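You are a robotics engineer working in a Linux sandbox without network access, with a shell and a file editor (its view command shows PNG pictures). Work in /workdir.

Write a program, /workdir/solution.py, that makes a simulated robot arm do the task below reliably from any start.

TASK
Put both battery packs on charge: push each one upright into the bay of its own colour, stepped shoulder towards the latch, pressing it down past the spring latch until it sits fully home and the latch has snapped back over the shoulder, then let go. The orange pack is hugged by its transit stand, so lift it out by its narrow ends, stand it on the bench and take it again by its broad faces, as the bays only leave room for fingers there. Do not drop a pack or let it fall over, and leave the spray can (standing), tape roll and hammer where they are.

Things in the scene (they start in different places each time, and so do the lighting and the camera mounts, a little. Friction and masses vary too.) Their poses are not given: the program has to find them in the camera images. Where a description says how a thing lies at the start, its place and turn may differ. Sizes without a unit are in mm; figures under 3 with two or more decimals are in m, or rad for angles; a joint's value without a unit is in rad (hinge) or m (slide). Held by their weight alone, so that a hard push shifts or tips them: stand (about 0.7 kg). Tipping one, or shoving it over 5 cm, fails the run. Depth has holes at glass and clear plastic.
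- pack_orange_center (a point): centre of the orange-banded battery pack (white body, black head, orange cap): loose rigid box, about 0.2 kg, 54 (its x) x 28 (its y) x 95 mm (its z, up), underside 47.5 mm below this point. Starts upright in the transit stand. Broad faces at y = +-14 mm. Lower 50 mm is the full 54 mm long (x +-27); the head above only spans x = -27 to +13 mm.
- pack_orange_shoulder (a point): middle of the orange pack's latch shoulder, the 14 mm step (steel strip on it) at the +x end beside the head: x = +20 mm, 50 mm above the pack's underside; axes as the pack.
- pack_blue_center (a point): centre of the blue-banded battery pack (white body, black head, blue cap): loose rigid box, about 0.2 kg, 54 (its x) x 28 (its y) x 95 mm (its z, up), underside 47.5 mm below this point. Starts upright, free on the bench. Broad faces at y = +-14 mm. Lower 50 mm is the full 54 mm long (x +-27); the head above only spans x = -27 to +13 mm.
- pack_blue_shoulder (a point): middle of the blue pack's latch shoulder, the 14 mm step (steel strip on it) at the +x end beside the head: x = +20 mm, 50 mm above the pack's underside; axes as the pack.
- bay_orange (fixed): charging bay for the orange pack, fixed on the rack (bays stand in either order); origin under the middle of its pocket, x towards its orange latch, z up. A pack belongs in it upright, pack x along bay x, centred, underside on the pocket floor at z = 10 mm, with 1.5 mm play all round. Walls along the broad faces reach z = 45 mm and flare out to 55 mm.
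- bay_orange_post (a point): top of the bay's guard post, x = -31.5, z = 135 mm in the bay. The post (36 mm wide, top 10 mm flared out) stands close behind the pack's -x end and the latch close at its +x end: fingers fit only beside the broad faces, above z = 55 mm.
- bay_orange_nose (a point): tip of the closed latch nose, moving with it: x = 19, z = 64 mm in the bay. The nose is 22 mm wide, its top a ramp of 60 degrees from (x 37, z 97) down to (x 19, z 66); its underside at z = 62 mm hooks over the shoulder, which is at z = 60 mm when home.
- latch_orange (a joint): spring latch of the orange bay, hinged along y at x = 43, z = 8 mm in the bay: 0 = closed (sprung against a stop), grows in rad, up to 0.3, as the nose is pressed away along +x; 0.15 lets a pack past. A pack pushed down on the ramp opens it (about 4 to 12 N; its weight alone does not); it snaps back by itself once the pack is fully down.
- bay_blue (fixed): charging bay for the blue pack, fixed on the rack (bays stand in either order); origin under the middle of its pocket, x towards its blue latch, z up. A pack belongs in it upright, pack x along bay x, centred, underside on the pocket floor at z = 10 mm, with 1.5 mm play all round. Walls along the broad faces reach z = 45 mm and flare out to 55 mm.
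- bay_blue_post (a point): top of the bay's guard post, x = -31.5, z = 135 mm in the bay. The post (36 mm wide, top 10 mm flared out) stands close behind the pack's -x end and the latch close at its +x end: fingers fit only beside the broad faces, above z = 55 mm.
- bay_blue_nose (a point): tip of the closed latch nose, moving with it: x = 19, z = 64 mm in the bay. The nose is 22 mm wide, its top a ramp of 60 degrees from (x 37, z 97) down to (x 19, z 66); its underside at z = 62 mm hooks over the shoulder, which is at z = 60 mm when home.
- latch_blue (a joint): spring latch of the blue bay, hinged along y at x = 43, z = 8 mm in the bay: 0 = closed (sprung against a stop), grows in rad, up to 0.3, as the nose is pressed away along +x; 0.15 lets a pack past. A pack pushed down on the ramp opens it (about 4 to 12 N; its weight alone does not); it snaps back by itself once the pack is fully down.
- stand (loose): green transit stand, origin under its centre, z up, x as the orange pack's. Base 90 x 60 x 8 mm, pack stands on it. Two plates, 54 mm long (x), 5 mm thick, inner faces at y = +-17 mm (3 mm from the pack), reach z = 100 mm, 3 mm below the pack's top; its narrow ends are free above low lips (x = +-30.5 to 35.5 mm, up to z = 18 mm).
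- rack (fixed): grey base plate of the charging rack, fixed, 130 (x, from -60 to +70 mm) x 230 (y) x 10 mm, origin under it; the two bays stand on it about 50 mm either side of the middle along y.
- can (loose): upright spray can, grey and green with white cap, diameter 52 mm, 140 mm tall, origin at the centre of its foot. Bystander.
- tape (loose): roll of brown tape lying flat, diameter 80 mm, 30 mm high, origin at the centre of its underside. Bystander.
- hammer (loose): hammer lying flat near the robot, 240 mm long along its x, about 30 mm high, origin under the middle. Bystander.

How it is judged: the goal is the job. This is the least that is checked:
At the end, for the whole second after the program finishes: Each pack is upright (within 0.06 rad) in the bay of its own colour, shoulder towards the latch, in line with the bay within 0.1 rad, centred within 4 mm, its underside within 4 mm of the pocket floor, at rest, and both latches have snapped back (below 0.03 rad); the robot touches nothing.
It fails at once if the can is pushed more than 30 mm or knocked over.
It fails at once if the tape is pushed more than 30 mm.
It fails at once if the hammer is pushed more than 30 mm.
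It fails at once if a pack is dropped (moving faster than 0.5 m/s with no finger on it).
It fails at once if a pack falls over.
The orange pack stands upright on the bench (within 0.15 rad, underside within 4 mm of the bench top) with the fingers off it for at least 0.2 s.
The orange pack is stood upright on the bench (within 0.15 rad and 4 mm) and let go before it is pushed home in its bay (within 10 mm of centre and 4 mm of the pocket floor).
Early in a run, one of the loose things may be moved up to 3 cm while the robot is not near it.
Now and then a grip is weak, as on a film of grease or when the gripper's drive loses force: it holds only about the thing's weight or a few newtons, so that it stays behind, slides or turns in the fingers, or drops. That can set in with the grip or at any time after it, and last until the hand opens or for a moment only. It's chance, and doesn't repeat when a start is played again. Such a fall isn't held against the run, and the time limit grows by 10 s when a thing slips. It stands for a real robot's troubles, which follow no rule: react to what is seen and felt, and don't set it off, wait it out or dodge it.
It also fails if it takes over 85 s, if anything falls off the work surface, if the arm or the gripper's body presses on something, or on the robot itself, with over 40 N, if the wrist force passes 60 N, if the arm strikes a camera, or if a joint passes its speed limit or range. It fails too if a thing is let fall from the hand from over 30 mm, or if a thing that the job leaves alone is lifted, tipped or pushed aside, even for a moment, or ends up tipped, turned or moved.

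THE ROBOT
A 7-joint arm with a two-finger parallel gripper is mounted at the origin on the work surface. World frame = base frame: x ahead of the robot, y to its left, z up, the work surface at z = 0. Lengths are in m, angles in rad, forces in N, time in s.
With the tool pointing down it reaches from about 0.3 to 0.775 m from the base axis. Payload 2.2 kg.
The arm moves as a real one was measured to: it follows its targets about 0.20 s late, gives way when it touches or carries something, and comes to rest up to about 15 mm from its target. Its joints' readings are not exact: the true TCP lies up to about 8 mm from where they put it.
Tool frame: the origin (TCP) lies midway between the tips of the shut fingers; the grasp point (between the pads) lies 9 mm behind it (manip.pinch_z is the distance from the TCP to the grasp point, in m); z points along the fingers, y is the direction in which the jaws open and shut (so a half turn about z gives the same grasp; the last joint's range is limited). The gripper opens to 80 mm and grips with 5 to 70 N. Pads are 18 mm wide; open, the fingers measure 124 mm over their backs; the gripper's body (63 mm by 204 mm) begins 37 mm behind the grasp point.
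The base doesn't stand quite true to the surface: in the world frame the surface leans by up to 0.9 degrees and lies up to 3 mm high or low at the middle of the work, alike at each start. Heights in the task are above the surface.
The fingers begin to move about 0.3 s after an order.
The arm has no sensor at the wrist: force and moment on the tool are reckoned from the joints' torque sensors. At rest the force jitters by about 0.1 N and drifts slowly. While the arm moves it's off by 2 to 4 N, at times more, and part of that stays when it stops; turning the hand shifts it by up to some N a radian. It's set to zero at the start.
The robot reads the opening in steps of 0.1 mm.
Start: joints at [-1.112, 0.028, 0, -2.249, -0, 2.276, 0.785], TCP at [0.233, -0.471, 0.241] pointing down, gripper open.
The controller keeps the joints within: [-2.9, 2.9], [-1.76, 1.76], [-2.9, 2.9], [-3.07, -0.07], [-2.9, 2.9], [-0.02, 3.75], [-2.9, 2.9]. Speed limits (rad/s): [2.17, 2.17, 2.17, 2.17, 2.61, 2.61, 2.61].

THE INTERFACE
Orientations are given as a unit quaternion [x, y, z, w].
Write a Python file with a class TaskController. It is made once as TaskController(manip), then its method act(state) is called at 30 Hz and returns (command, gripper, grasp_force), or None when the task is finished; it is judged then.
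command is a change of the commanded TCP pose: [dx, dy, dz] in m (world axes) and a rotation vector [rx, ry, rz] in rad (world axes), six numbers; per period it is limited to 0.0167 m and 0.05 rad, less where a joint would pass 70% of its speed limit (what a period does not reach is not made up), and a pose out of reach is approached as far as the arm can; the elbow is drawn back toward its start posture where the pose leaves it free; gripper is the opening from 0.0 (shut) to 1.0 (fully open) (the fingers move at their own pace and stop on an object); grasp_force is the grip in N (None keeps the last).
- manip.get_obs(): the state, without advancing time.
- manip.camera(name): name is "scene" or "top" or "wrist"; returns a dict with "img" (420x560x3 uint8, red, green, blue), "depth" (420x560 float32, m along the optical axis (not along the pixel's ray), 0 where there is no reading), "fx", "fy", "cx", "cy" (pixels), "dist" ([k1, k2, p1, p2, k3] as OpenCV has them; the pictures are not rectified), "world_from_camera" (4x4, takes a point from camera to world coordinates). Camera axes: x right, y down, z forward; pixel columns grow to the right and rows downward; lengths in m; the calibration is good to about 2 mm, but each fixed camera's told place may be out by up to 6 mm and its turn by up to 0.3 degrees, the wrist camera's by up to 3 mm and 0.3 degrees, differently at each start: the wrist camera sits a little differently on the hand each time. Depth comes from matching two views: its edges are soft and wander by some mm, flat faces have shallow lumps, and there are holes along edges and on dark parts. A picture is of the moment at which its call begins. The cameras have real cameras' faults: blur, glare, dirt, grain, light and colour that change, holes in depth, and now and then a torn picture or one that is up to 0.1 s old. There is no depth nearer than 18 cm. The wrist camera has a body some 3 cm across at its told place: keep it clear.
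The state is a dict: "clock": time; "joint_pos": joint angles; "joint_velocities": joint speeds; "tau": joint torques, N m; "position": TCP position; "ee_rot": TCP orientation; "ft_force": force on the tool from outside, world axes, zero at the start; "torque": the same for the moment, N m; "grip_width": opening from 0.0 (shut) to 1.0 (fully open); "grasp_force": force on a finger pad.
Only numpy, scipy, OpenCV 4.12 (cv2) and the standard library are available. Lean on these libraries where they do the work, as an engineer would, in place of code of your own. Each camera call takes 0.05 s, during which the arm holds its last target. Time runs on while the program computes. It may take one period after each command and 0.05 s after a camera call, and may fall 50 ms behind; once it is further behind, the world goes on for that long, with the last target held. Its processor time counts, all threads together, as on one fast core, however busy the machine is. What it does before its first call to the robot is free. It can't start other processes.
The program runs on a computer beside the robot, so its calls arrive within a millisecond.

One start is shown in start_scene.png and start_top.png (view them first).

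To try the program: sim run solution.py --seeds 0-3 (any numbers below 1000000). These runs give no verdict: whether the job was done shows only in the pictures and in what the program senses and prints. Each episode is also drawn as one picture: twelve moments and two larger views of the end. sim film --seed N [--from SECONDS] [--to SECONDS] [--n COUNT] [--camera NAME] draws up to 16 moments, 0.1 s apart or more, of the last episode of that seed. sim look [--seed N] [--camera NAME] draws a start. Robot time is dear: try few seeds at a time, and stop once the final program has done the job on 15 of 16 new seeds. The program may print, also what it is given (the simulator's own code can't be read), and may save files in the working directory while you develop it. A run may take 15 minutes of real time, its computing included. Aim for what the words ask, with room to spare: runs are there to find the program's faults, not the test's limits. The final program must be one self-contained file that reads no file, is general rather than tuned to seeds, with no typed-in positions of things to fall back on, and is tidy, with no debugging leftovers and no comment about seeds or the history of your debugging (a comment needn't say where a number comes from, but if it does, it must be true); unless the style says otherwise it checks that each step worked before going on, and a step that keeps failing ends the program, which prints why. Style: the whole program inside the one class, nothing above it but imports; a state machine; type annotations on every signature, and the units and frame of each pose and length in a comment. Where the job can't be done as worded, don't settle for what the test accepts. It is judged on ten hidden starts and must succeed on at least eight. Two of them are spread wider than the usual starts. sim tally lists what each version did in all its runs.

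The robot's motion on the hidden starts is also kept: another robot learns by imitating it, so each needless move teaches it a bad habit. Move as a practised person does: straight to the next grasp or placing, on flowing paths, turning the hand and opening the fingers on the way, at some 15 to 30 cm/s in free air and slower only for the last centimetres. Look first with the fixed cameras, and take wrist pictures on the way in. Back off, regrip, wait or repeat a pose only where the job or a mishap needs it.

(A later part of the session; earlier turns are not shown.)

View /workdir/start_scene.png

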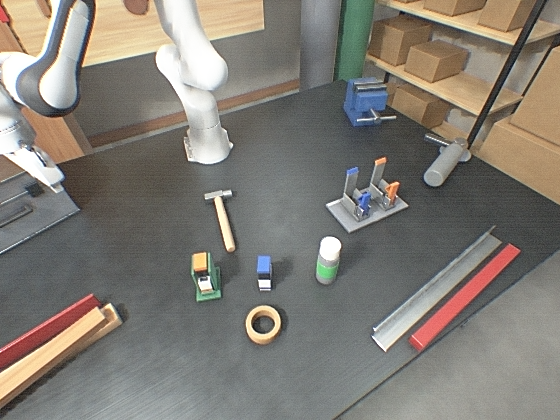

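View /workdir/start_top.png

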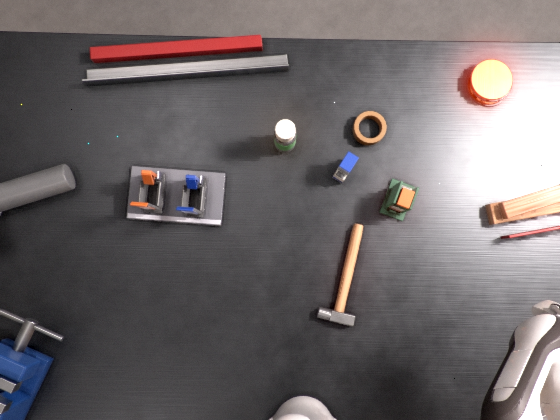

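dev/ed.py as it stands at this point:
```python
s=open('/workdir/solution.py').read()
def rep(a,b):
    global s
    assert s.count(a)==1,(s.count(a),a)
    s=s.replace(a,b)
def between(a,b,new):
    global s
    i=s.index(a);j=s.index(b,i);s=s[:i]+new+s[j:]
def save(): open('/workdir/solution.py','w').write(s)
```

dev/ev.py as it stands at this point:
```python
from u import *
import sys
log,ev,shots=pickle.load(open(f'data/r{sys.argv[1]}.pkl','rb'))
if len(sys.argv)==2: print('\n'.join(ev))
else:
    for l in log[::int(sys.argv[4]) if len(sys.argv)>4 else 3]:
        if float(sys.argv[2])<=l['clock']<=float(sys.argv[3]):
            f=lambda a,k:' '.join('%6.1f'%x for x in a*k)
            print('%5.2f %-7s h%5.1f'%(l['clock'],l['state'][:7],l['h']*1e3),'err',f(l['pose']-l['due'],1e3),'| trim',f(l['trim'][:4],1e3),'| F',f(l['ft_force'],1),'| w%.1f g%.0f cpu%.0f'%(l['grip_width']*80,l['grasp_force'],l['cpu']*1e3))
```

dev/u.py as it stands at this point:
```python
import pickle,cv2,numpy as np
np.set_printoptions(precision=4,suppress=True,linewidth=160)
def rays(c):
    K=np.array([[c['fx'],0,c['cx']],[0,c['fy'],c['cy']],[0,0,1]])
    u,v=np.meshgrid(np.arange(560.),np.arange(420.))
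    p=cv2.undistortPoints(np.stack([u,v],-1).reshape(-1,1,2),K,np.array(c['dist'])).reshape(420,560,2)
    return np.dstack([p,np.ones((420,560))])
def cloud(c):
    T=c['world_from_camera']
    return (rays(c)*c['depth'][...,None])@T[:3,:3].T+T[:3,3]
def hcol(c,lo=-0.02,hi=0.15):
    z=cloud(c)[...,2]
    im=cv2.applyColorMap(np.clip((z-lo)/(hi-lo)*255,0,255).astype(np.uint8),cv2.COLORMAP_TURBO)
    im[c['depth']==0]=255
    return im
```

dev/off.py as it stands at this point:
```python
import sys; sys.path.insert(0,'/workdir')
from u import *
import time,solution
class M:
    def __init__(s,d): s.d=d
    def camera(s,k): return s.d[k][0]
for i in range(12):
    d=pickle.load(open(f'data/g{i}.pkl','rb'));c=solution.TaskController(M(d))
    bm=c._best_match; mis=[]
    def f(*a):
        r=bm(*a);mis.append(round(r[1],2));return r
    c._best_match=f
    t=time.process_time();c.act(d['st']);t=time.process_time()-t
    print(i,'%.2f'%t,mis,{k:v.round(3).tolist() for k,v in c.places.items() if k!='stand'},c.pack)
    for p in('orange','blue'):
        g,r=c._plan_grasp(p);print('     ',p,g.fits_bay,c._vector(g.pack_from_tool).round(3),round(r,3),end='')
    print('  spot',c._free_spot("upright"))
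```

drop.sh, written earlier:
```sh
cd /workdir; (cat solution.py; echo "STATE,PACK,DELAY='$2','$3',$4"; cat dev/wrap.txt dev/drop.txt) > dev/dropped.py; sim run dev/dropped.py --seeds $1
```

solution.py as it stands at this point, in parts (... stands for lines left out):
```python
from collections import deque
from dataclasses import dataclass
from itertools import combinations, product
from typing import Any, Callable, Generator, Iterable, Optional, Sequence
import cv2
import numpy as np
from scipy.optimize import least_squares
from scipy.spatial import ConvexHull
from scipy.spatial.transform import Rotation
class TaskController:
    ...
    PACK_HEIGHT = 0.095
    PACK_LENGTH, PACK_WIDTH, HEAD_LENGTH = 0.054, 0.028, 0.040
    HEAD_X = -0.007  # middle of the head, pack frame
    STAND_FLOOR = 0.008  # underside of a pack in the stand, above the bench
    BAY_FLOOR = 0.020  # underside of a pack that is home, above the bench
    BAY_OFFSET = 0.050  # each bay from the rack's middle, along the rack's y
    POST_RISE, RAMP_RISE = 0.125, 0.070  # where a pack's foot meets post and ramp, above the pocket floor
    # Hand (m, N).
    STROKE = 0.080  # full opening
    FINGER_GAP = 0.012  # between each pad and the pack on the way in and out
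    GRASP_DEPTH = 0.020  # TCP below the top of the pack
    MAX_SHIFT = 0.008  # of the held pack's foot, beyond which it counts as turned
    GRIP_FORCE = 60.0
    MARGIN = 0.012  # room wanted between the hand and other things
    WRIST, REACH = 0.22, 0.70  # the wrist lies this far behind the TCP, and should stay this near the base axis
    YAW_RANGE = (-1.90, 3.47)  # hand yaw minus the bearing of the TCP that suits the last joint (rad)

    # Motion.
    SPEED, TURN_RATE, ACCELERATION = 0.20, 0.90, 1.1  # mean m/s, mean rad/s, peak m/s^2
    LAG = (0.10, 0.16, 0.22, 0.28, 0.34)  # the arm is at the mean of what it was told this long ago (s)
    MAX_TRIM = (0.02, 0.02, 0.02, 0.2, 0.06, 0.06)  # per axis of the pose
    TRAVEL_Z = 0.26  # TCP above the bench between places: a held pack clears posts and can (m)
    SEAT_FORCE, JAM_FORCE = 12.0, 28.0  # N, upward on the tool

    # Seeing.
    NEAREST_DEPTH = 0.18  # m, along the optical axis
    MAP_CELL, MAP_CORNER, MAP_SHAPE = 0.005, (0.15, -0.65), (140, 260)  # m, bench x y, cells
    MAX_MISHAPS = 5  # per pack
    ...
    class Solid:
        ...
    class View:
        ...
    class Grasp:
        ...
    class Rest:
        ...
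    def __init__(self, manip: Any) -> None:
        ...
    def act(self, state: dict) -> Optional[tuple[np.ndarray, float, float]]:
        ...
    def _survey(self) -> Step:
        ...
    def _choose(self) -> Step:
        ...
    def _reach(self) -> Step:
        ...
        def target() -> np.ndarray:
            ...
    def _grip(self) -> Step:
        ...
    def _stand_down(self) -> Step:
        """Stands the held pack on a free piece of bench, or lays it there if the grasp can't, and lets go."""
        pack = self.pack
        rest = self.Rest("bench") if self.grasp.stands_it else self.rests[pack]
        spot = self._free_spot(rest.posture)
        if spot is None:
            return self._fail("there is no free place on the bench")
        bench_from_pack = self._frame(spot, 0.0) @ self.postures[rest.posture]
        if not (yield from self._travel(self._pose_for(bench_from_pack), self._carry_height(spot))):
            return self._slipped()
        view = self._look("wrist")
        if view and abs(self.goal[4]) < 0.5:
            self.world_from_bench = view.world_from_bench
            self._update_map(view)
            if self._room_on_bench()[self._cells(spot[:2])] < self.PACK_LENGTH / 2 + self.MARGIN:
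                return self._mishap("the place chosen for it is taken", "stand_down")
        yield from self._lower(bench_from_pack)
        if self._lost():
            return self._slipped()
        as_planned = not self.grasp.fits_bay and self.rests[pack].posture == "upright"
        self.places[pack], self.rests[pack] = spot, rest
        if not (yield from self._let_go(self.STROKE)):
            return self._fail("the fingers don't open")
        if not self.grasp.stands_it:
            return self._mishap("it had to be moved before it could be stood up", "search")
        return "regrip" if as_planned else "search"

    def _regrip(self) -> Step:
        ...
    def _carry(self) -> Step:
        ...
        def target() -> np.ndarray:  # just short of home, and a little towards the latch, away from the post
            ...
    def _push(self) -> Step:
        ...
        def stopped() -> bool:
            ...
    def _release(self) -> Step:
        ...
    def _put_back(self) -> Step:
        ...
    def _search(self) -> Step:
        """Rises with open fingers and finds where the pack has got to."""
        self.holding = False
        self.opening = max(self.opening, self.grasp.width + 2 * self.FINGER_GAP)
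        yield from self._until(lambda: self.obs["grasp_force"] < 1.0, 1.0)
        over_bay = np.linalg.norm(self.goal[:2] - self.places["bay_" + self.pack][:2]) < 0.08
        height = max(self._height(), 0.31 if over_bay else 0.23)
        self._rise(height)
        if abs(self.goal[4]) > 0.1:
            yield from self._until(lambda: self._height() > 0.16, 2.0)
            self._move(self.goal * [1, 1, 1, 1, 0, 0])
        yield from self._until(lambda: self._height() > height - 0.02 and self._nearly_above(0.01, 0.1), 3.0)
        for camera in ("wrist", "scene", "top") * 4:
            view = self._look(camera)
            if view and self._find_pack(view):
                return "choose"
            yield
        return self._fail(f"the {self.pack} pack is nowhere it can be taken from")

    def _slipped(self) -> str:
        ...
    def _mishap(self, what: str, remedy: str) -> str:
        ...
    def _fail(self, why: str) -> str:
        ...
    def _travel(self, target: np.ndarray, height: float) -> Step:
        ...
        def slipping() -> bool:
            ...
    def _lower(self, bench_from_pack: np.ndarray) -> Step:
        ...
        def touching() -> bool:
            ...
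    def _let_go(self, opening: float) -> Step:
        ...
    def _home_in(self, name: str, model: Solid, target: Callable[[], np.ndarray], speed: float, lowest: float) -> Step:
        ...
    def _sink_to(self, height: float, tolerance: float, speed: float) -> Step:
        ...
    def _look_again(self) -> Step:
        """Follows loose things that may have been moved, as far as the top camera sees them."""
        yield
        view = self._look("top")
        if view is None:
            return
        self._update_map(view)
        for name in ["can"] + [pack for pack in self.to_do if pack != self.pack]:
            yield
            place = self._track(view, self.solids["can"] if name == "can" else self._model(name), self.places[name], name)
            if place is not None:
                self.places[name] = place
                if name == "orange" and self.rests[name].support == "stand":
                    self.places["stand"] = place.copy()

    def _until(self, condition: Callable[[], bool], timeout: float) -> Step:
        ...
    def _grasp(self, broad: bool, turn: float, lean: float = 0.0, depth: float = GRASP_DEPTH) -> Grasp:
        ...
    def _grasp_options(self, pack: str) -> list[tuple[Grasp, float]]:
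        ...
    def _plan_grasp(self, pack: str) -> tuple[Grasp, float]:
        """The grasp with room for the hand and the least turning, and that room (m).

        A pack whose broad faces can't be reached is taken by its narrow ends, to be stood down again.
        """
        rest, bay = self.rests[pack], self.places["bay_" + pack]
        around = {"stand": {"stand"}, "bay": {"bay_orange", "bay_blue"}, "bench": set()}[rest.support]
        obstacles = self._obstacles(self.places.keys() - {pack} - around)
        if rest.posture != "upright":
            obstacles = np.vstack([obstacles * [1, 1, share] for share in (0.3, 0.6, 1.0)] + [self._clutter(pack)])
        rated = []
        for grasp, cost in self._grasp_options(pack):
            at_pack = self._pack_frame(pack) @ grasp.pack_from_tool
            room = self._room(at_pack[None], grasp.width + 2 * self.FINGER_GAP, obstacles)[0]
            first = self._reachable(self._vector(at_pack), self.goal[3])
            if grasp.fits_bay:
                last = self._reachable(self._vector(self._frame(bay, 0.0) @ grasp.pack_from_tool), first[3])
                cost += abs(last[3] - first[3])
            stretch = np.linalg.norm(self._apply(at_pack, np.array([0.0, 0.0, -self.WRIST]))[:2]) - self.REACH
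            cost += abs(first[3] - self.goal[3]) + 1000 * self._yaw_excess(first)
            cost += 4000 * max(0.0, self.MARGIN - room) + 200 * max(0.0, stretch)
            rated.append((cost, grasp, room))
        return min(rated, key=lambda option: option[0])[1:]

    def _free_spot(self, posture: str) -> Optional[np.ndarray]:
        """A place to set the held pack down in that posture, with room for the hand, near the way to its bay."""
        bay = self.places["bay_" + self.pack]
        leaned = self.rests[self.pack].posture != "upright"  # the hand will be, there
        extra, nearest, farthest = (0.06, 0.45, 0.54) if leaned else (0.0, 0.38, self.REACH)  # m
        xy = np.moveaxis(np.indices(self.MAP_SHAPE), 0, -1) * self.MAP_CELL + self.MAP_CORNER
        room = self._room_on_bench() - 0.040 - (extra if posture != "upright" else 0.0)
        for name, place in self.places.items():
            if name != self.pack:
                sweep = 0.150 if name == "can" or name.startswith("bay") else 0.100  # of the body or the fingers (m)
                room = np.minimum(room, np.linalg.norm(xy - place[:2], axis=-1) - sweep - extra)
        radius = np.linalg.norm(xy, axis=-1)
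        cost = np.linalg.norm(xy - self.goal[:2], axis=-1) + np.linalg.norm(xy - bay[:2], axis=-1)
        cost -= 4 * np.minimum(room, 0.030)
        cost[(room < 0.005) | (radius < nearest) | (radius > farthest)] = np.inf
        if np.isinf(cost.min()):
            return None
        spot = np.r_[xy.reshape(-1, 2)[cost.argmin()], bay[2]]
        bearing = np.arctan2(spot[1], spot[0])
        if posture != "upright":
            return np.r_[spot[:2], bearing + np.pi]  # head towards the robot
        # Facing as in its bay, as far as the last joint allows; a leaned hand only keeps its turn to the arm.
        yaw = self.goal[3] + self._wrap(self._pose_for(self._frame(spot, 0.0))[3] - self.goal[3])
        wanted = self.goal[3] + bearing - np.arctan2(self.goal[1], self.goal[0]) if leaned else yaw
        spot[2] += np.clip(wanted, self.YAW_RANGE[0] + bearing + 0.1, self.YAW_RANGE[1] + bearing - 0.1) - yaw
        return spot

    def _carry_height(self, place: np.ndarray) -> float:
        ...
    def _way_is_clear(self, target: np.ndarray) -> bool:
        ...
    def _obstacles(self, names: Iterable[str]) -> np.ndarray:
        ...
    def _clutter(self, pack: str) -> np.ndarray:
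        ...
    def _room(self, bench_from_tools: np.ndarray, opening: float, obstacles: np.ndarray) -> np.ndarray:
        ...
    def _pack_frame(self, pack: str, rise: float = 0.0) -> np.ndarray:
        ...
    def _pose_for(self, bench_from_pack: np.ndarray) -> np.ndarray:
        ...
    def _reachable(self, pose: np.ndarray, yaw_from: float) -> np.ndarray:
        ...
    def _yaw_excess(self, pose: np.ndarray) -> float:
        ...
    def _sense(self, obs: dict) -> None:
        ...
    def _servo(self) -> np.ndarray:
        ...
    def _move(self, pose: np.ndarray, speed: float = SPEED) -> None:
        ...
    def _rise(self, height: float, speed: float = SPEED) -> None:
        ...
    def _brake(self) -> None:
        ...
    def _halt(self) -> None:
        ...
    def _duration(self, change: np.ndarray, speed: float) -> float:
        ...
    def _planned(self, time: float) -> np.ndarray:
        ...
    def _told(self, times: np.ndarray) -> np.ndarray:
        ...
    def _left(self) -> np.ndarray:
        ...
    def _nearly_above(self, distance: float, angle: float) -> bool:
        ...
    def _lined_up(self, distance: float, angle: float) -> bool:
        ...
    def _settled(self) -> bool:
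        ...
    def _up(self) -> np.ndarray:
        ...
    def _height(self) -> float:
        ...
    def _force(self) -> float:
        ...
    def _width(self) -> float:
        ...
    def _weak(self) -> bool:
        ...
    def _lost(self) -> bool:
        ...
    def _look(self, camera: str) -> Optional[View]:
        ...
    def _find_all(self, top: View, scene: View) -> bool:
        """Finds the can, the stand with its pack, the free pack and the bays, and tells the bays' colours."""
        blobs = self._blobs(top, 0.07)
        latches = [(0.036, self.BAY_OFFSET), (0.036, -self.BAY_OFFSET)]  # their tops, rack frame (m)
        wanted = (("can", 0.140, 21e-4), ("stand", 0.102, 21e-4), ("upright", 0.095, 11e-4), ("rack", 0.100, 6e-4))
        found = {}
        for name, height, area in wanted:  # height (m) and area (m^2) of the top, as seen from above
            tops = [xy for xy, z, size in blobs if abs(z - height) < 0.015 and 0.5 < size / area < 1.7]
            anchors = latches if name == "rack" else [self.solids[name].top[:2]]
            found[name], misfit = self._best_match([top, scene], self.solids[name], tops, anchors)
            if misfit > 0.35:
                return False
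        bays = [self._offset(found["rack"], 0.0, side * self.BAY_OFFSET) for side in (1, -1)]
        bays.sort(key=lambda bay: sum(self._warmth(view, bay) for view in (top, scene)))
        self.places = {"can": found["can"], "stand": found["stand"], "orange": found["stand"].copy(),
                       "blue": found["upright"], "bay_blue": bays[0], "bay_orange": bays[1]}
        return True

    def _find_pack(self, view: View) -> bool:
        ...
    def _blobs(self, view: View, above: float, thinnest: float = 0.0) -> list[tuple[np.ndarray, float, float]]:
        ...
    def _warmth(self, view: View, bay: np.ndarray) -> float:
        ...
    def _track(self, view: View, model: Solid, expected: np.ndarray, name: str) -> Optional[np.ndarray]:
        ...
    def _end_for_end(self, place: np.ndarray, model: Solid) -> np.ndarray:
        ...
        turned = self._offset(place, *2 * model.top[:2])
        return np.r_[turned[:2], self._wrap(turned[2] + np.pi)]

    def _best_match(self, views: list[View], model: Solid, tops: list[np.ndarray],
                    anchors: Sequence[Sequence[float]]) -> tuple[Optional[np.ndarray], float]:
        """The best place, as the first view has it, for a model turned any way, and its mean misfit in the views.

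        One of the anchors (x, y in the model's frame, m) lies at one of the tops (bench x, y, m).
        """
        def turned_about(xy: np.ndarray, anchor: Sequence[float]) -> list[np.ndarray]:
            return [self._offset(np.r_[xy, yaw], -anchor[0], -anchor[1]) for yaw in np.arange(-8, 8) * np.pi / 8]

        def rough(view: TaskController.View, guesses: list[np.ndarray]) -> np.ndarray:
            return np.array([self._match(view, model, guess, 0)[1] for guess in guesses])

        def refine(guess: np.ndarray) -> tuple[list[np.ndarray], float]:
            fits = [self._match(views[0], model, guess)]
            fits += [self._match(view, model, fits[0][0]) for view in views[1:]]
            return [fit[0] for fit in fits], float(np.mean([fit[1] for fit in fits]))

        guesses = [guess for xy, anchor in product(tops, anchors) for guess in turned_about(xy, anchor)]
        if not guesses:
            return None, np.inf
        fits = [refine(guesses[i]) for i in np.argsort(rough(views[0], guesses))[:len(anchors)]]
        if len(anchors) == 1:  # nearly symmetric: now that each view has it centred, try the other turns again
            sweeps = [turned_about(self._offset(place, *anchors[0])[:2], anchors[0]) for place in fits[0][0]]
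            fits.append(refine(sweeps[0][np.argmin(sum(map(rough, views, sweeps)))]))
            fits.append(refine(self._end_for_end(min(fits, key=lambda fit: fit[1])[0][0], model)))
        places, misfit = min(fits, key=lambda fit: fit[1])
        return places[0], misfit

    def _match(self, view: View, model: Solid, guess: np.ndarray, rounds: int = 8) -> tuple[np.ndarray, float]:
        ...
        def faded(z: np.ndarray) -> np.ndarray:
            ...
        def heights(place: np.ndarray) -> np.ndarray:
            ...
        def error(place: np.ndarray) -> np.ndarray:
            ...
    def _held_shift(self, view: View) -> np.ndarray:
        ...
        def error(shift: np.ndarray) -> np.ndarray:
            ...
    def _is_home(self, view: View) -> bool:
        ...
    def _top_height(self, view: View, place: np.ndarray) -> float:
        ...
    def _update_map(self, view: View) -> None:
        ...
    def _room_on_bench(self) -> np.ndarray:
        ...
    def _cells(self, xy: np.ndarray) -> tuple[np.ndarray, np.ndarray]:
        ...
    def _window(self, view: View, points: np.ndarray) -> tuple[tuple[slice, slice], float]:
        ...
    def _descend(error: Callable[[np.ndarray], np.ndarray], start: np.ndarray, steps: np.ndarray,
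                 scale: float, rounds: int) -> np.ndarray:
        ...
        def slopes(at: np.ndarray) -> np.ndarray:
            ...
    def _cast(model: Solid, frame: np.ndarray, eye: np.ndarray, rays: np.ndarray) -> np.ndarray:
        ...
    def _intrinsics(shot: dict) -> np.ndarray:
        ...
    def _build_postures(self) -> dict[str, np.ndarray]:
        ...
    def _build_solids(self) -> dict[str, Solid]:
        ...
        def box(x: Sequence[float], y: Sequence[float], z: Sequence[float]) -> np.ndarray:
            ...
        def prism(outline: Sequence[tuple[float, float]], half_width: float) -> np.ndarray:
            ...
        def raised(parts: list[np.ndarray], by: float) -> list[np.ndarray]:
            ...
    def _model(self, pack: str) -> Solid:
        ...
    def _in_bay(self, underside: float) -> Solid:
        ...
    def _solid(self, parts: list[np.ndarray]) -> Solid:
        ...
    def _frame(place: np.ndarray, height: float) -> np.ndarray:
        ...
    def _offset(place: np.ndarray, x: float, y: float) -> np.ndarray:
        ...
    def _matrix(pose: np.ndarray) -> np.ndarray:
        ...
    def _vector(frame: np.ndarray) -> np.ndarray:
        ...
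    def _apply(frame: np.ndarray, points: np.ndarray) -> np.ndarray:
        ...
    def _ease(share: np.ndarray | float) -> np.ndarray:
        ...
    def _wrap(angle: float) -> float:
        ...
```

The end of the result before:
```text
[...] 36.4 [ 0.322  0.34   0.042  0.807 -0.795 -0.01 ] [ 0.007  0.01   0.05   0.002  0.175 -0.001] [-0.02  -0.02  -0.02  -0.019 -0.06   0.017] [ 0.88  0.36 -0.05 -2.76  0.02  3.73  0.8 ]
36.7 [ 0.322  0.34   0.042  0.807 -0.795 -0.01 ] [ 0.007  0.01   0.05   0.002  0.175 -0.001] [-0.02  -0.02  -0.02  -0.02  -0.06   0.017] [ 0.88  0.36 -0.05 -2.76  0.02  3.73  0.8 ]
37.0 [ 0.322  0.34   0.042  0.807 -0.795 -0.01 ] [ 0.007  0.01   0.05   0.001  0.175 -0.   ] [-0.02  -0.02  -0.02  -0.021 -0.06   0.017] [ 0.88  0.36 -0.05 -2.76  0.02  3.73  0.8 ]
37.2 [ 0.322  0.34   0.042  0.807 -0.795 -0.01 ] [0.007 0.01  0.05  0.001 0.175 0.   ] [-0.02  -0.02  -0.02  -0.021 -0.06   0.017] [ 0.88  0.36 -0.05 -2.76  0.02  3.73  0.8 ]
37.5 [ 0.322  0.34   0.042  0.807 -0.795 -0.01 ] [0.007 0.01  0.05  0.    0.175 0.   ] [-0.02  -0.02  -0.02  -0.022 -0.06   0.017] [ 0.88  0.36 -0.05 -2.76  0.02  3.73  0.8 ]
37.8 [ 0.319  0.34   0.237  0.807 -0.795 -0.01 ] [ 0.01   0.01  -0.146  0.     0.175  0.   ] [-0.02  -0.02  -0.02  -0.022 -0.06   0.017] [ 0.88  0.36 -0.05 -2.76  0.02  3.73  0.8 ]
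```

```bash
cd /workdir; cat > dev/e7.py <<'E'
from ed import *
between('''        if posture != "upright":
            return np.r_[spot[:2], bearing + np.pi]''','''        spot[2] += np.clip''','''        # The wrist leans best sideways to the arm. Otherwise face the pack as in its bay, if the last joint allows.
        if posture != "upright":
            return np.r_[spot[:2], bearing - np.pi / 2]
        yaw = self.goal[3] + self._wrap(self._pose_for(self._frame(spot, 0.0))[3] - self.goal[3])
        wanted = bearing + np.pi / 2 if leaned else yaw
''')
rep("(0.06, 0.45, 0.54) if leaned","(0.06, 0.42, 0.60) if leaned")
rep('''            stretch = np.linalg.norm(self._apply(at_pack, np.array([0.0, 0.0, -self.WRIST]))[:2]) - self.REACH
''','''            wrist = np.linalg.norm(self._apply(at_pack, np.array([0.0, 0.0, -self.WRIST]))[:2])
            stretch = max(wrist - self.REACH, self.LEANED_REACH - wrist if abs(first[4]) > 0.5 else 0.0)
''')
rep("200 * max(0.0, stretch)","500 * max(0.0, stretch)")
rep("    WRIST, REACH = 0.22, 0.70  # the wrist lies this far behind the TCP, and should stay this near the base axis\n","    WRIST = 0.22  # behind the TCP\n    LEANED_REACH, REACH = 0.46, 0.70  # wrist from the base axis: least with a far-leaned hand, and most\n")
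rep("MAX_TRIM = (0.02, 0.02, 0.02, 0.2, 0.06, 0.06)","MAX_TRIM = (0.04, 0.04, 0.04, 0.5, 0.3, 0.3)")
save()
E
python3 dev/e7.py; sed -i 's/,s._vector(s.grasp.pack_from_tool)\[2:5\])/,s.grasp.pack_from_tool[:3,2],s.grasp.pack_from_tool[:3,0])/' dev/wrap.txt; rm data/s[0-9]*_*; bash dev/drop.sh 20,21,23 carry blue 0.9
```

```text
seed 20: ran (76.16 s, 0.26 s of it while the program computed)
  peaks (forces smoothed over 0.04 s; joint_speed as a share of its limit): {'wrist_N': 15.18, 'joint_speed': 0.71}
  printed:
    test release at 21.5833
    22.4 s, blue pack: it slipped out of the fingers.
    30.6 s, blue pack: it had to be moved before it could be stood up.
    39.2 s, blue pack: it had to be moved before it could be stood up.
    47.6 s, blue pack: it had to be moved before it could be stood up.
    55.3 s, blue pack: the grip went weak.
    Both packs are home and latched.
    log 30
seed 21: ran (58.69 s, 0.26 s of it while the program computed)
  peaks (forces smoothed over 0.04 s; joint_speed as a share of its limit): {'wrist_N': 13.98, 'joint_speed': 0.71}
  printed:
    test release at 28.9083
    29.6 s, blue pack: it turned in the fingers.
    29.7 s, blue pack: it slipped out of the fingers.
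    38.2 s, blue pack: it had to be moved before it could be stood up.
    Both packs are home and latched.
    log 28
seed 23: ran (63.5 s, 0.22 s of it while the program computed)
  peaks (forces smoothed over 0.04 s; joint_speed as a share of its limit): {'wrist_N': 15.77, 'joint_speed': 0.68}
  printed:
    test release at 19.4167
    20.1 s, blue pack: it turned in the fingers.
    20.2 s, blue pack: it slipped out of the fingers.
    27.3 s, blue pack: the place chosen for it is taken.
    30.7 s, blue pack: it had to be moved before it could be stood up.
    40.3 s, blue pack: it had to be moved before it could be stood up.
    Both packs are home and latched.
    log 29
seed 20 drawn, picture: /workdir/pics/film_49_20.png
seed 21 drawn, picture: /workdir/pics/film_49_21.png
seed 23 drawn, picture: /workdir/pics/film_49_23.png
3 run
```

```bash
cd /workdir; cat > dev/e8.py <<'E'
from ed import *
between('''        extra, nearest, farthest''','''        cost = np.linalg.norm(xy - self.goal''','''        nearest, farthest = (0.44, 0.60) if leaned else (0.38, self.REACH)  # from the base axis (m)
        xy = np.moveaxis(np.indices(self.MAP_SHAPE), 0, -1) * self.MAP_CELL + self.MAP_CORNER
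        radius = np.linalg.norm(xy, axis=-1)
        sideways = xy[..., ::-1] * [1, -1] / radius[..., None]
        overhangs = [0.0] if not leaned else [0.0, -0.2] if posture == "upright" else [0.0, 0.2]  # of the wrist (m)
        room = self._room_on_bench() - (0.040 if posture == "upright" else 0.120)
        for name, overhang in product(self.places.keys() - {self.pack}, overhangs):
            sweep = 0.190 if leaned else 0.150 if name == "can" or name.startswith("bay") else 0.100  # of the hand (m)
            room = np.minimum(room, np.linalg.norm(xy + overhang * sideways - self.places[name][:2], axis=-1) - sweep)
''')
rep('''            if view and self._find_pack(view):
''','''            if view and self._find_pack(view):
                self._update_map(view)
''')
rep('''            self._update_map(view)
            if self._room_on_bench()''','''            self._update_map(view)
            if self._room_on_bench()''')
save()
E
python3 dev/e8.py; python3 dev/ev.py 29 | grep -e spot -e find; rm data/s[0-9]*_*; bash dev/drop.sh 20,23 carry blue 0.9 | grep -v drawn;  bash dev/drop.sh 24,25 stand_down orange 1.7 | grep -v drawn; bash dev/drop.sh 26,27 push orange 0.0 | grep -v drawn
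```

```text
3.32 stand_down spot [ 0.445 -0.22  -0.225]
20.15 stand_down spot [ 0.665  0.21  -0.218]
20.87 search #25 find wrist True TaskController.Rest(support='bench', underside=0.0, posture='on_left') [ 0.6738  0.3022 -3.0656]
24.45 stand_down spot [ 0.365   0.47   -0.6603]
27.28 stand_down spot [ 0.265   0.33   -0.6766]
31.78 search #34 find wrist True TaskController.Rest(support='bench', underside=0.0, posture='on_left') [ 0.2751  0.3311 -0.6665]
34.55 stand_down spot [ 0.26   -0.33   -2.4743]
41.40 search #41 find wrist True TaskController.Rest(support='bench', underside=0.0, posture='on_left') [ 0.2626 -0.3351 -2.4204]
44.93 stand_down spot [ 0.435  -0.05    3.0198]
50.82 search #48 find wrist True TaskController.Rest(support='bench', underside=0.0, posture='upright') [ 0.4313 -0.0637 -3.2738]
seed 20: stopped at 40.37 s: the arm or the gripper's body pressed on something with over 40 N (40.37 s, 0.42 s of it while the program computed)
  peaks (forces smoothed over 0.04 s; joint_speed as a share of its limit): {'wrist_N': 14.4, 'joint_speed': 0.68}
  printed:
    test release at 21.7
    22.5 s, blue pack: it slipped out of the fingers.
    33.5 s, blue pack: it had to be moved before it could be stood up.
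seed 23: ran (25.94 s, 0.44 s of it while the program computed)
  peaks (forces smoothed over 0.04 s; joint_speed as a share of its limit): {'wrist_N': 14.26, 'joint_speed': 0.54}
  printed:
    9.6 s, orange pack: the grip went weak.
    test release at 22.95
    23.7 s, blue pack: it turned in the fingers.
    23.8 s, blue pack: it slipped out of the fingers.
    Stopped: there is no room for the hand at the blue pack.
    log 31
2 run
seed 24: ran (2.02 s, 0.33 s of it while the program computed)
  peaks (forces smoothed over 0.04 s; joint_speed as a share of its limit): {'wrist_N': 0.05, 'joint_speed': 0.0}
  printed:
    Stopped: the fixed cameras don't show the rack, the can and both packs.
    log 32
seed 25: ran (51.37 s, 0.53 s of it while the program computed)
  peaks (forces smoothed over 0.04 s; joint_speed as a share of its limit): {'wrist_N': 19.14, 'joint_speed': 0.71}
  printed:
    test release at 5.7417
    6.5 s, orange pack: it slipped out of the fingers.
    27.6 s, orange pack: it had to be moved before it could be stood up.
    Both packs are home and latched.
    log 33
2 run
seed 26: ran (28.92 s, 0.22 s of it while the program computed)
  peaks (forces smoothed over 0.04 s; joint_speed as a share of its limit): {'wrist_N': 16.98, 'joint_speed': 0.5}
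  printed:
    test release at 13.5667
    Both packs are home and latched.
    log 34
seed 27: ran (30.52 s, 0.26 s of it while the program computed)
  peaks (forces smoothed over 0.04 s; joint_speed as a share of its limit): {'wrist_N': 15.4, 'joint_speed': 0.56}
  printed:
    10.7 s, orange pack: the grip went weak.
    test release at 16.2583
    Both packs are home and latched.
    log 35
2 run
```

```bash
cd /workdir; cat > dev/sv.py <<'E'
import sys; sys.path.insert(0,'/workdir')
from u import *
import solution
i=sys.argv[1]
class M:
    def camera(s,k): return s.shot
m=M();c=solution.TaskController(m)
bm=c._best_match
def f(*a):
    r=bm(*a);print(len(a[2]),r);return r
c._best_match=f
sh=[pickle.load(open(f'data/s{i}_{k}.pkl','rb'))[4] for k in(0,1)]
m.shot=sh[0];t=c._look('top');m.shot=sh[1];s=c._look('scene')
print([(xy.round(3),round(z*1e3),round(a*1e6)) for xy,z,a in c._blobs(t,.07)]);print(c._find_all(t,s))
f2=lambda a:cv2.resize(a,None,fx=1.6,fy=1.6)
cv2.imwrite('pics/t.png',np.vstack([np.hstack([f2(x['img'][:,:,::-1]),f2(hcol(x))]) for x in sh]))
E
python3 dev/sv.py 32; sim film --seed 20 --from 33 --to 40.4 --n 12; ls -t pics | head
```

View /workdir/pics/t.png

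View /workdir/pics/part_3_20.png

```text
[(array([ 0.676, -0.009], dtype=float32), 140, 2087), (array([0.636, 0.275], dtype=float32), 102, 579), (array([0.641, 0.179], dtype=float32), 100, 622), (array([0.619, 0.039], dtype=float32), 96, 1335), (array([0.565, 0.279], dtype=float32), 125, 516), (array([0.57 , 0.177], dtype=float32), 111, 229), (array([ 0.547, -0.279], dtype=float32), 105, 2426), (array([0.119, 0.638], dtype=float32), 148, 12284)]
1 (array([ 0.676 , -0.009 , -2.7487]), 0.11083183912246991)
2 (array([ 0.5525, -0.2847, -0.546 ]), 0.04795310072984253)
3 (array([ 0.6155,  0.035 , -2.5283]), 0.5533603473672265)
False
picture: /workdir/pics/part_3_20.png
part_3_20.png
t.png
film_55_27.png
film_55_26.png
film_53_25.png
film_53_24.png
film_51_23.png
film_51_20.png
film_49_23.png
film_49_21.png
```

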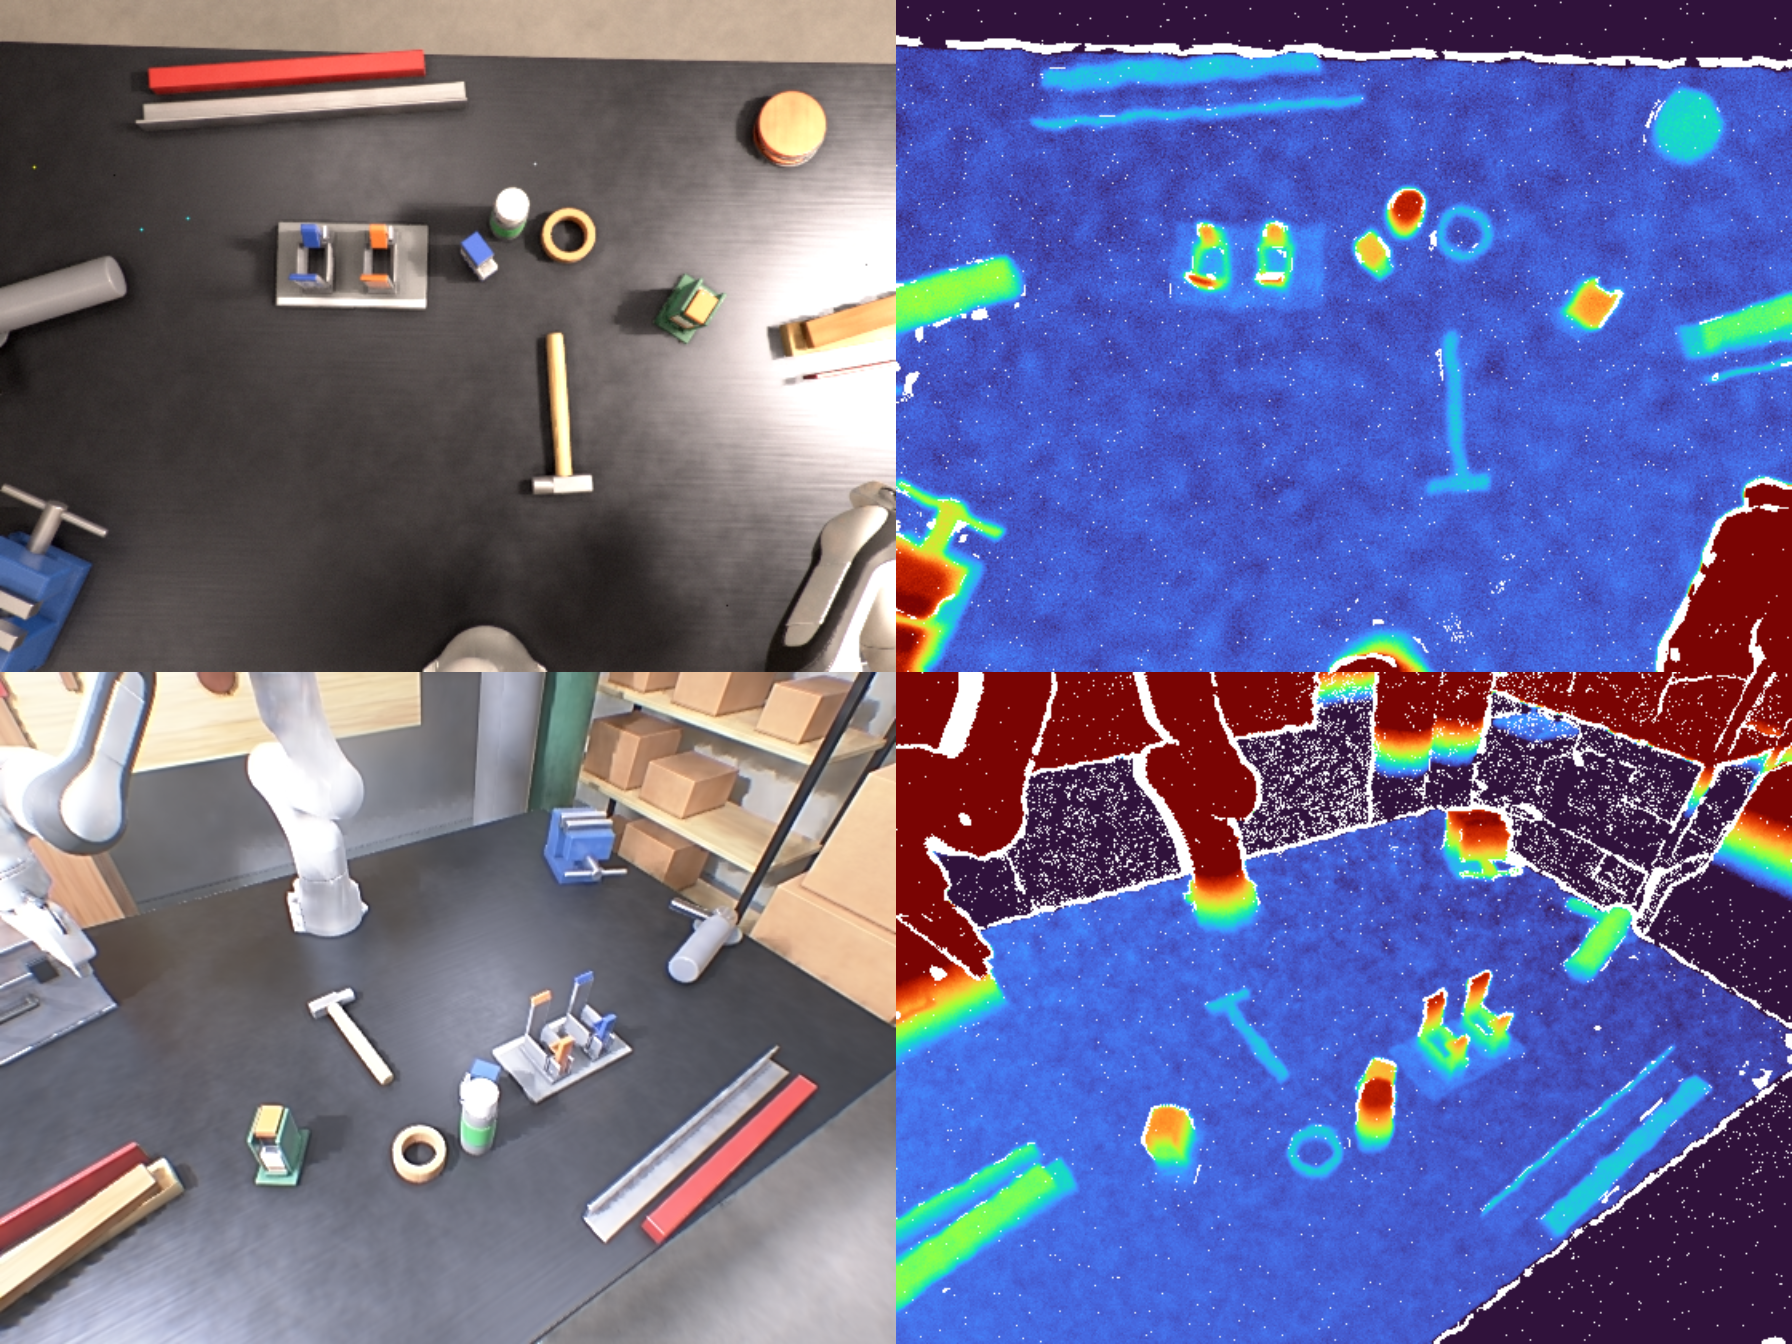

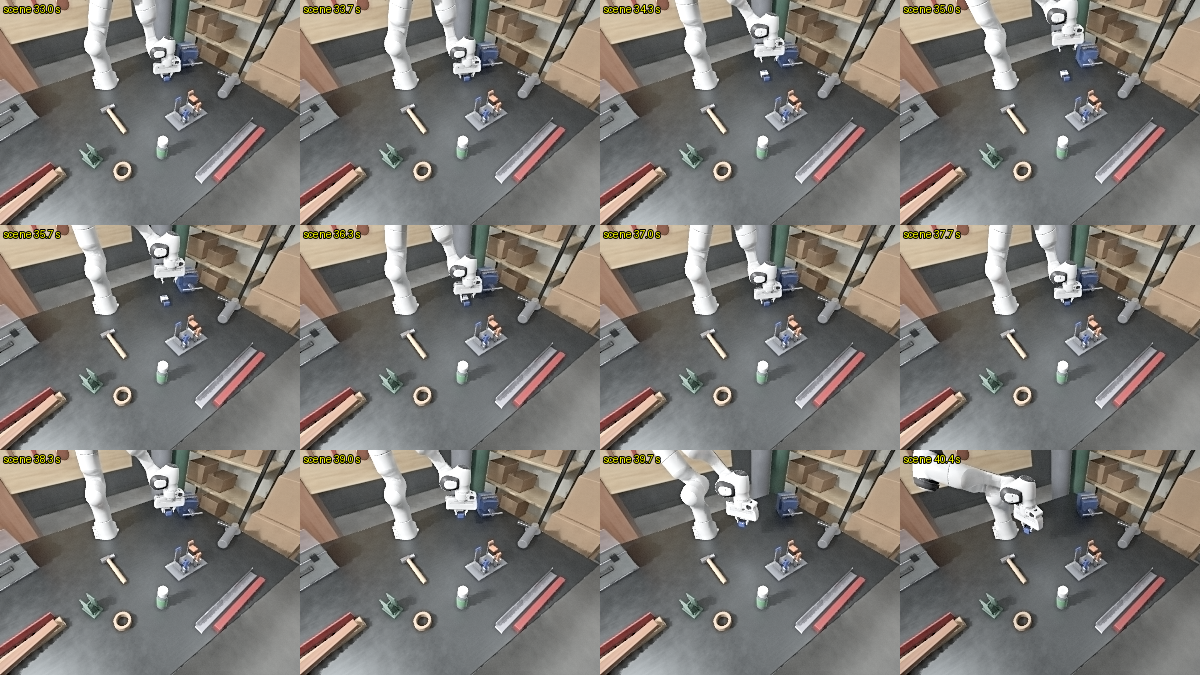

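```bash
cd /workdir; cat > dev/e9.py <<'E'
from ed import *
rep("float(np.mean([fit[1] for fit in fits]))","float(np.mean([fits[0][1]] + [min(fit[1], 0.3) for fit in fits[1:]]))")
rep("np.array([self._match(view, model, guess, 0)[1] for guess in guesses])","np.minimum([self._match(view, model, guess, 0)[1] for guess in guesses], 2.0)")
rep("        One of the anchors (x, y in the model's frame, m) lies at one of the tops (bench x, y, m).\n","        One of the anchors (x, y in the model's frame, m) lies at one of the tops (bench x, y, m).\n        The thing may be hidden in the later views, so their misfit counts only up to a limit.\n")
rep('''        blobs = self._blobs(top, 0.07)
''','')
rep('''            tops = [xy for xy, z, size in blobs if abs(z - height) < 0.015 and 0.5 < size / area < 1.7]
''','''            tops = [xy for xy, z, size in self._blobs(top, height - 0.028)
                    if abs(z - height) < 0.015 and 0.4 < size / area < 1.8]
''')
rep('''            if misfit > 0.35:
                return False
''','''            if misfit > 0.35:
                return False
            if name != "rack":  # keep it from merging with, or passing for, a close neighbour
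                top.valid &= np.linalg.norm(top.points[..., :2] - found[name][:2], axis=-1) > 0.036
''')
between('''        nearest, farthest = (0.44''','''        if np.isinf(cost.min())''','''        xy = np.moveaxis(np.indices(self.MAP_SHAPE), 0, -1) * self.MAP_CELL + self.MAP_CORNER
        radius = np.linalg.norm(xy, axis=-1)
        others = {name: place[:2] for name, place in self.places.items() if name != self.pack}
        room = self._room_on_bench() - 0.040
        for name, at in others.items():
            sweep = 0.150 if name == "can" or name.startswith("bay") else 0.100  # of the body or the fingers (m)
            room = np.minimum(room, np.linalg.norm(xy - at, axis=-1) - sweep)
        cost = np.linalg.norm(xy - self.goal[:2], axis=-1) + np.linalg.norm(xy - bay[:2], axis=-1)
        cost -= 4 * np.minimum(room, 0.030)
        cost[(room < 0.005) | (xy[..., 0] < 0.30) | (radius < 0.38) | (radius > self.REACH)] = np.inf
        if leaned:  # its body comes down low and the wrist hangs out to one side (m)
            wrist = xy + xy[..., ::-1] * [1, -1] / radius[..., None] * (-0.2 if posture == "upright" else 0.2)
            spare = [np.linalg.norm(part - at, axis=-1) - 0.19 for part, at in product((xy, wrist), others.values())]
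            spare += [self._room_on_bench() - (0.06 if posture == "upright" else 0.14), radius - 0.45, 0.60 - radius]
            cost -= 20 * np.minimum(np.min(spare, axis=0), 0.0)
''')
save()
E
python3 dev/e9.py;export OMP_NUM_THREADS=1 OPENBLAS_NUM_THREADS=1;  python3 dev/sv.py 32 | tail -5; python3 dev/off.py | grep can | cut -c1-200;  python3 dev/ev.py 33 | grep -v -e shift -e track | sed -n 4,20p
```

```text
2 (array([ 0.6763, -0.0087, -2.6134]), 0.11271292722032306)
2 (array([ 0.5525, -0.2847, -0.546 ]), 0.04795310072984253)
3 (array([ 0.6155,  0.035 , -2.5283]), 0.1953340537685797)
2 (array([0.602 , 0.2272, 0.0446]), 0.1745254357403905)
True
0 1.49 [0.06, 0.08, 0.09, 0.14] {'can': [0.667, 0.003, -1.997], 'orange': [0.508, -0.337, 0.313], 'blue': [0.589, -0.121, 1.038], 'bay_blue': [0.608, 0.221, -0.3], 'bay_orange': [0.579, 0.126, -0.3]} 
1 1.36 [0.1, 0.06, 0.09, 0.15] {'can': [0.718, -0.012, -3.162], 'orange': [0.595, -0.229, -0.275], 'blue': [0.64, -0.01, -1.068], 'bay_blue': [0.55, 0.326, 0.077], 'bay_orange': [0.558, 0.226, 0.077]}
2 1.37 [0.08, 0.07, 0.08, 0.18] {'can': [0.672, -0.026, -3.087], 'orange': [0.572, -0.324, -0.398], 'blue': [0.572, -0.138, -2.802], 'bay_blue': [0.534, 0.314, 0.303], 'bay_orange': [0.564, 0.218, 0.3
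3 1.43 [0.07, 0.07, 0.07, 0.15] {'can': [0.709, 0.03, 1.128], 'orange': [0.528, -0.321, 0.651], 'blue': [0.442, -0.141, 0.393], 'bay_blue': [0.508, 0.267, -0.266], 'bay_orange': [0.481, 0.17, -0.266]}
4 1.45 [0.08, 0.07, 0.06, 0.14] {'can': [0.701, 0.009, -2.35], 'orange': [0.495, -0.291, 0.537], 'blue': [0.494, -0.122, 2.566], 'bay_blue': [0.531, 0.263, -0.237], 'bay_orange': [0.508, 0.166, -0.237
5 1.36 [0.07, 0.06, 0.08, 0.16] {'can': [0.648, 0.002, -2.402], 'orange': [0.506, -0.239, -0.289], 'blue': [0.499, -0.076, -0.103], 'bay_blue': [0.542, 0.267, 0.119], 'bay_orange': [0.53, 0.366, 0.119
6 1.59 [0.08, 0.08, 0.11, 0.15] {'can': [0.73, -0.025, 0.187], 'orange': [0.532, -0.331, -0.163], 'blue': [0.508, -0.031, -1.074], 'bay_blue': [0.506, 0.157, -0.167], 'bay_orange': [0.522, 0.256, -0.1
7 1.70 [0.09, 0.06, 0.08, 0.14] {'can': [0.692, 0.006, -2.219], 'orange': [0.547, -0.319, 0.555], 'blue': [0.554, -0.051, -1.172], 'bay_blue': [0.578, 0.304, -0.129], 'bay_orange': [0.565, 0.204, -0.1
8 1.41 [0.07, 0.08, 0.08, 0.15] {'can': [0.686, -0.027, -0.312], 'orange': [0.573, -0.293, -0.349], 'blue': [0.582, -0.112, 0.546], 'bay_blue': [0.541, 0.195, 0.23], 'bay_orange': [0.518, 0.292, 0.23]
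9 1.39 [0.08, 0.08, 0.07, 0.2] {'can': [0.656, 0.023, -2.675], 'orange': [0.47, -0.358, 0.175], 'blue': [0.544, -0.109, 2.678], 'bay_blue': [0.459, 0.169, -0.23], 'bay_orange': [0.482, 0.266, -0.23]} 
10 1.44 [0.07, 0.06, 0.07, 0.19] {'can': [0.701, 0.007, -2.749], 'orange': [0.555, -0.277, -0.427], 'blue': [0.597, -0.189, -1.879], 'bay_blue': [0.591, 0.269, -0.206], 'bay_orange': [0.57, 0.171, -0.
11 1.39 [0.08, 0.08, 0.08, 0.16] {'can': [0.734, 0.017, -2.356], 'orange': [0.61, -0.255, -0.299], 'blue': [0.484, 0.044, 2.547], 'bay_blue': [0.622, 0.186, 0.126], 'bay_orange': [0.609, 0.285, 0.126]
3.96 stand_down spot [ 0.565  -0.165  -0.0485]
3.96 stand_down -> orange False [-0.  0. -1.] [-0. -1.  0.]
6.51 search -> orange False [-0.  0. -1.] [-0. -1.  0.]
7.31 search #9 find wrist True TaskController.Rest(support='bench', underside=0.0, posture='on_left') [ 0.6712 -0.0724  0.8302]
7.31 choose -> blue True [ 0. -0. -1.] [1. 0. 0.]
7.45 reach -> blue True [ 0. -0. -1.] [1. 0. 0.]
10.65 grip -> blue True [ 0. -0. -1.] [1. 0. 0.]
11.25 carry -> blue True [ 0. -0. -1.] [1. 0. 0.]
14.60 push -> blue True [ 0. -0. -1.] [1. 0. 0.]
16.57 release -> blue True [ 0. -0. -1.] [1. 0. 0.]
17.82 release #20 home True [ 0.5442  0.2133 -0.0569] 0.0463 0.1144 0.1153
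17.82 choose -> orange False [ 0.  1. -0.] [0. 0. 1.]
17.90 reach -> orange False [ 0.  1. -0.] [0. 0. 1.]
20.78 grip -> orange False [ 0.  1. -0.] [0. 0. 1.]
21.60 stand_down spot [ 0.315  -0.375  -2.4429]
21.60 stand_down -> orange False [ 0.  1. -0.] [0. 0. 1.]
27.62 search -> orange False [ 0.  1. -0.] [0. 0. 1.]
```

```bash
cd /workdir; sed -e "s/if s.fired is not None and st\['clock'\]<s.fired+.25: return r\[0\],(s.grasp.width+.008)\/.08,r\[2\]/if s.fired is not None and s.opening>0: s.fired=-1\n        if s.fired is not None and s.fired>0: return r[0],(s.grasp.width+.001)\/.08,r[2]/" dev/drop.txt > dev/loose.txt; sed 's/drop.txt/loose.txt/' dev/drop.sh > dev/loose.sh; rm data/s[0-9]*_*; bash dev/loose.sh 24,28 push blue 0.1 | grep -v drawn; bash dev/loose.sh 29 push orange 0.0 | grep -v drawn; for i in 36 37 38; do python3 dev/ev.py $i | grep -v -e shift -e track | grep -A9 -m3 'push ->' | cut -c1-170; echo; done
```

```text
seed 24: ran (34.22 s, 0.27 s of it while the program computed)
  peaks (forces smoothed over 0.04 s; joint_speed as a share of its limit): {'wrist_N': 15.23, 'joint_speed': 0.66}
  printed:
    test release at 24.4167
    27.6 s, blue pack: it isn't home and latched.
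    Both packs are home and latched.
    log 36
seed 28: ran (30.83 s, 0.22 s of it while the program computed)
  peaks (forces smoothed over 0.04 s; joint_speed as a share of its limit): {'wrist_N': 14.81, 'joint_speed': 0.7}
  printed:
    19.5 s, blue pack: the grip went weak.
    test release at 26.55
    Both packs are home and latched.
    log 37
2 run
seed 29: ran (28.2 s, 0.25 s of it while the program computed)
  peaks (forces smoothed over 0.04 s; joint_speed as a share of its limit): {'wrist_N': 16.63, 'joint_speed': 0.5}
  printed:
    test release at 13.1833
    Both packs are home and latched.
    log 38
1 run
13.10 push -> orange True [ 0. -0. -1.] [1. 0. 0.]
15.10 release -> orange True [ 0. -0. -1.] [1. 0. 0.]
16.35 release #15 home True [0.62   0.1736 0.0366] 0.0398 0.1255 0.1156
16.35 choose -> blue False [ 0.      0.2955 -0.9553] [0.     0.9553 0.2955]
16.43 reach -> blue False [ 0.      0.2955 -0.9553] [0.     0.9553 0.2955]
19.33 grip -> blue True [ 0.  0. -1.] [-1.  0.  0.]
19.93 carry -> blue True [ 0.  0. -1.] [-1.  0.  0.]
24.28 push -> blue True [ 0.  0. -1.] [-1.  0.  0.]
26.05 release -> blue True [ 0.  0. -1.] [-1.  0.  0.]
27.32 release #27 home False [0.6152 0.2684 0.0149] 0.2707 0.2176 0.1285
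27.40 release #28 home False [0.6153 0.2691 0.0357] 0.2004 0.1784 0.1287
27.48 release #29 home False [0.6153 0.2686 0.014 ] 0.1482 0.1229 0.1287
27.57 search -> blue True [ 0.  0. -1.] [-1.  0.  0.]
28.23 search #30 find wrist True TaskController.Rest(support='bay', underside=0.03373438000679016, posture='upright') [0.6154 0.2682 0.0078]
28.23 choose -> blue True [ 0.  0. -1.] [-1.  0.  0.]
28.32 reach -> blue True [ 0.  0. -1.] [-1.  0.  0.]
29.93 grip -> blue True [ 0.  0. -1.] [-1.  0.  0.]
30.53 push -> blue True [ 0.  0. -1.] [-1.  0.  0.]
31.60 release -> blue True [ 0.  0. -1.] [-1.  0.  0.]
32.87 release #34 home True [0.6142 0.2689 0.0068] 0.0633 0.1351 0.1156
32.87 done -> blue True [ 0.  0. -1.] [-1.  0.  0.]

12.78 push -> orange True [ 0. -0. -1.] [1. 0. 0.]
14.28 release -> orange True [ 0. -0. -1.] [1. 0. 0.]
15.57 release #13 home True [ 0.4805  0.2534 -0.2539] 0.0503 0.1157 0.115
15.57 choose -> blue True [ 0. -0. -1.] [1. 0. 0.]
15.65 reach -> blue True [ 0. -0. -1.] [1. 0. 0.]
18.68 grip -> blue True [ 0. -0. -1.] [1. 0. 0.]
19.28 carry -> blue True [ 0. -0. -1.] [1. 0. 0.]
19.48 put_back -> blue True [ 0. -0. -1.] [1. 0. 0.]
21.62 grip -> blue True [ 0. -0. -1.] [1. 0. 0.]
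22.22 carry -> blue True [ 0. -0. -1.] [1. 0. 0.]
26.42 push -> blue True [ 0. -0. -1.] [1. 0. 0.]
28.22 release -> blue True [ 0. -0. -1.] [1. 0. 0.]
29.48 release #26 home True [ 0.5031  0.3482 -0.2538] 0.0496 0.1209 0.115
29.48 done -> blue True [ 0. -0. -1.] [1. 0. 0.]

13.15 push -> orange True [ 0. -0. -1.] [1. 0. 0.]
14.68 release -> orange True [ 0. -0. -1.] [1. 0. 0.]
15.97 release #15 home True [ 0.4381  0.2844 -0.1005] 0.0437 0.0896 0.1153
15.97 choose -> blue True [ 0.  0. -1.] [-1.  0.  0.]
16.05 reach -> blue True [ 0.  0. -1.] [-1.  0.  0.]
18.43 grip -> blue True [ 0.  0. -1.] [-1.  0.  0.]
19.03 carry -> blue True [ 0.  0. -1.] [-1.  0.  0.]
23.75 push -> blue True [ 0.  0. -1.] [-1.  0.  0.]
25.58 release -> blue True [ 0.  0. -1.] [-1.  0.  0.]
26.85 release #26 home True [ 0.4562  0.3824 -0.1178] 0.0402 0.1292 0.1152
26.85 done -> blue True [ 0.  0. -1.] [-1.  0.  0.]
```

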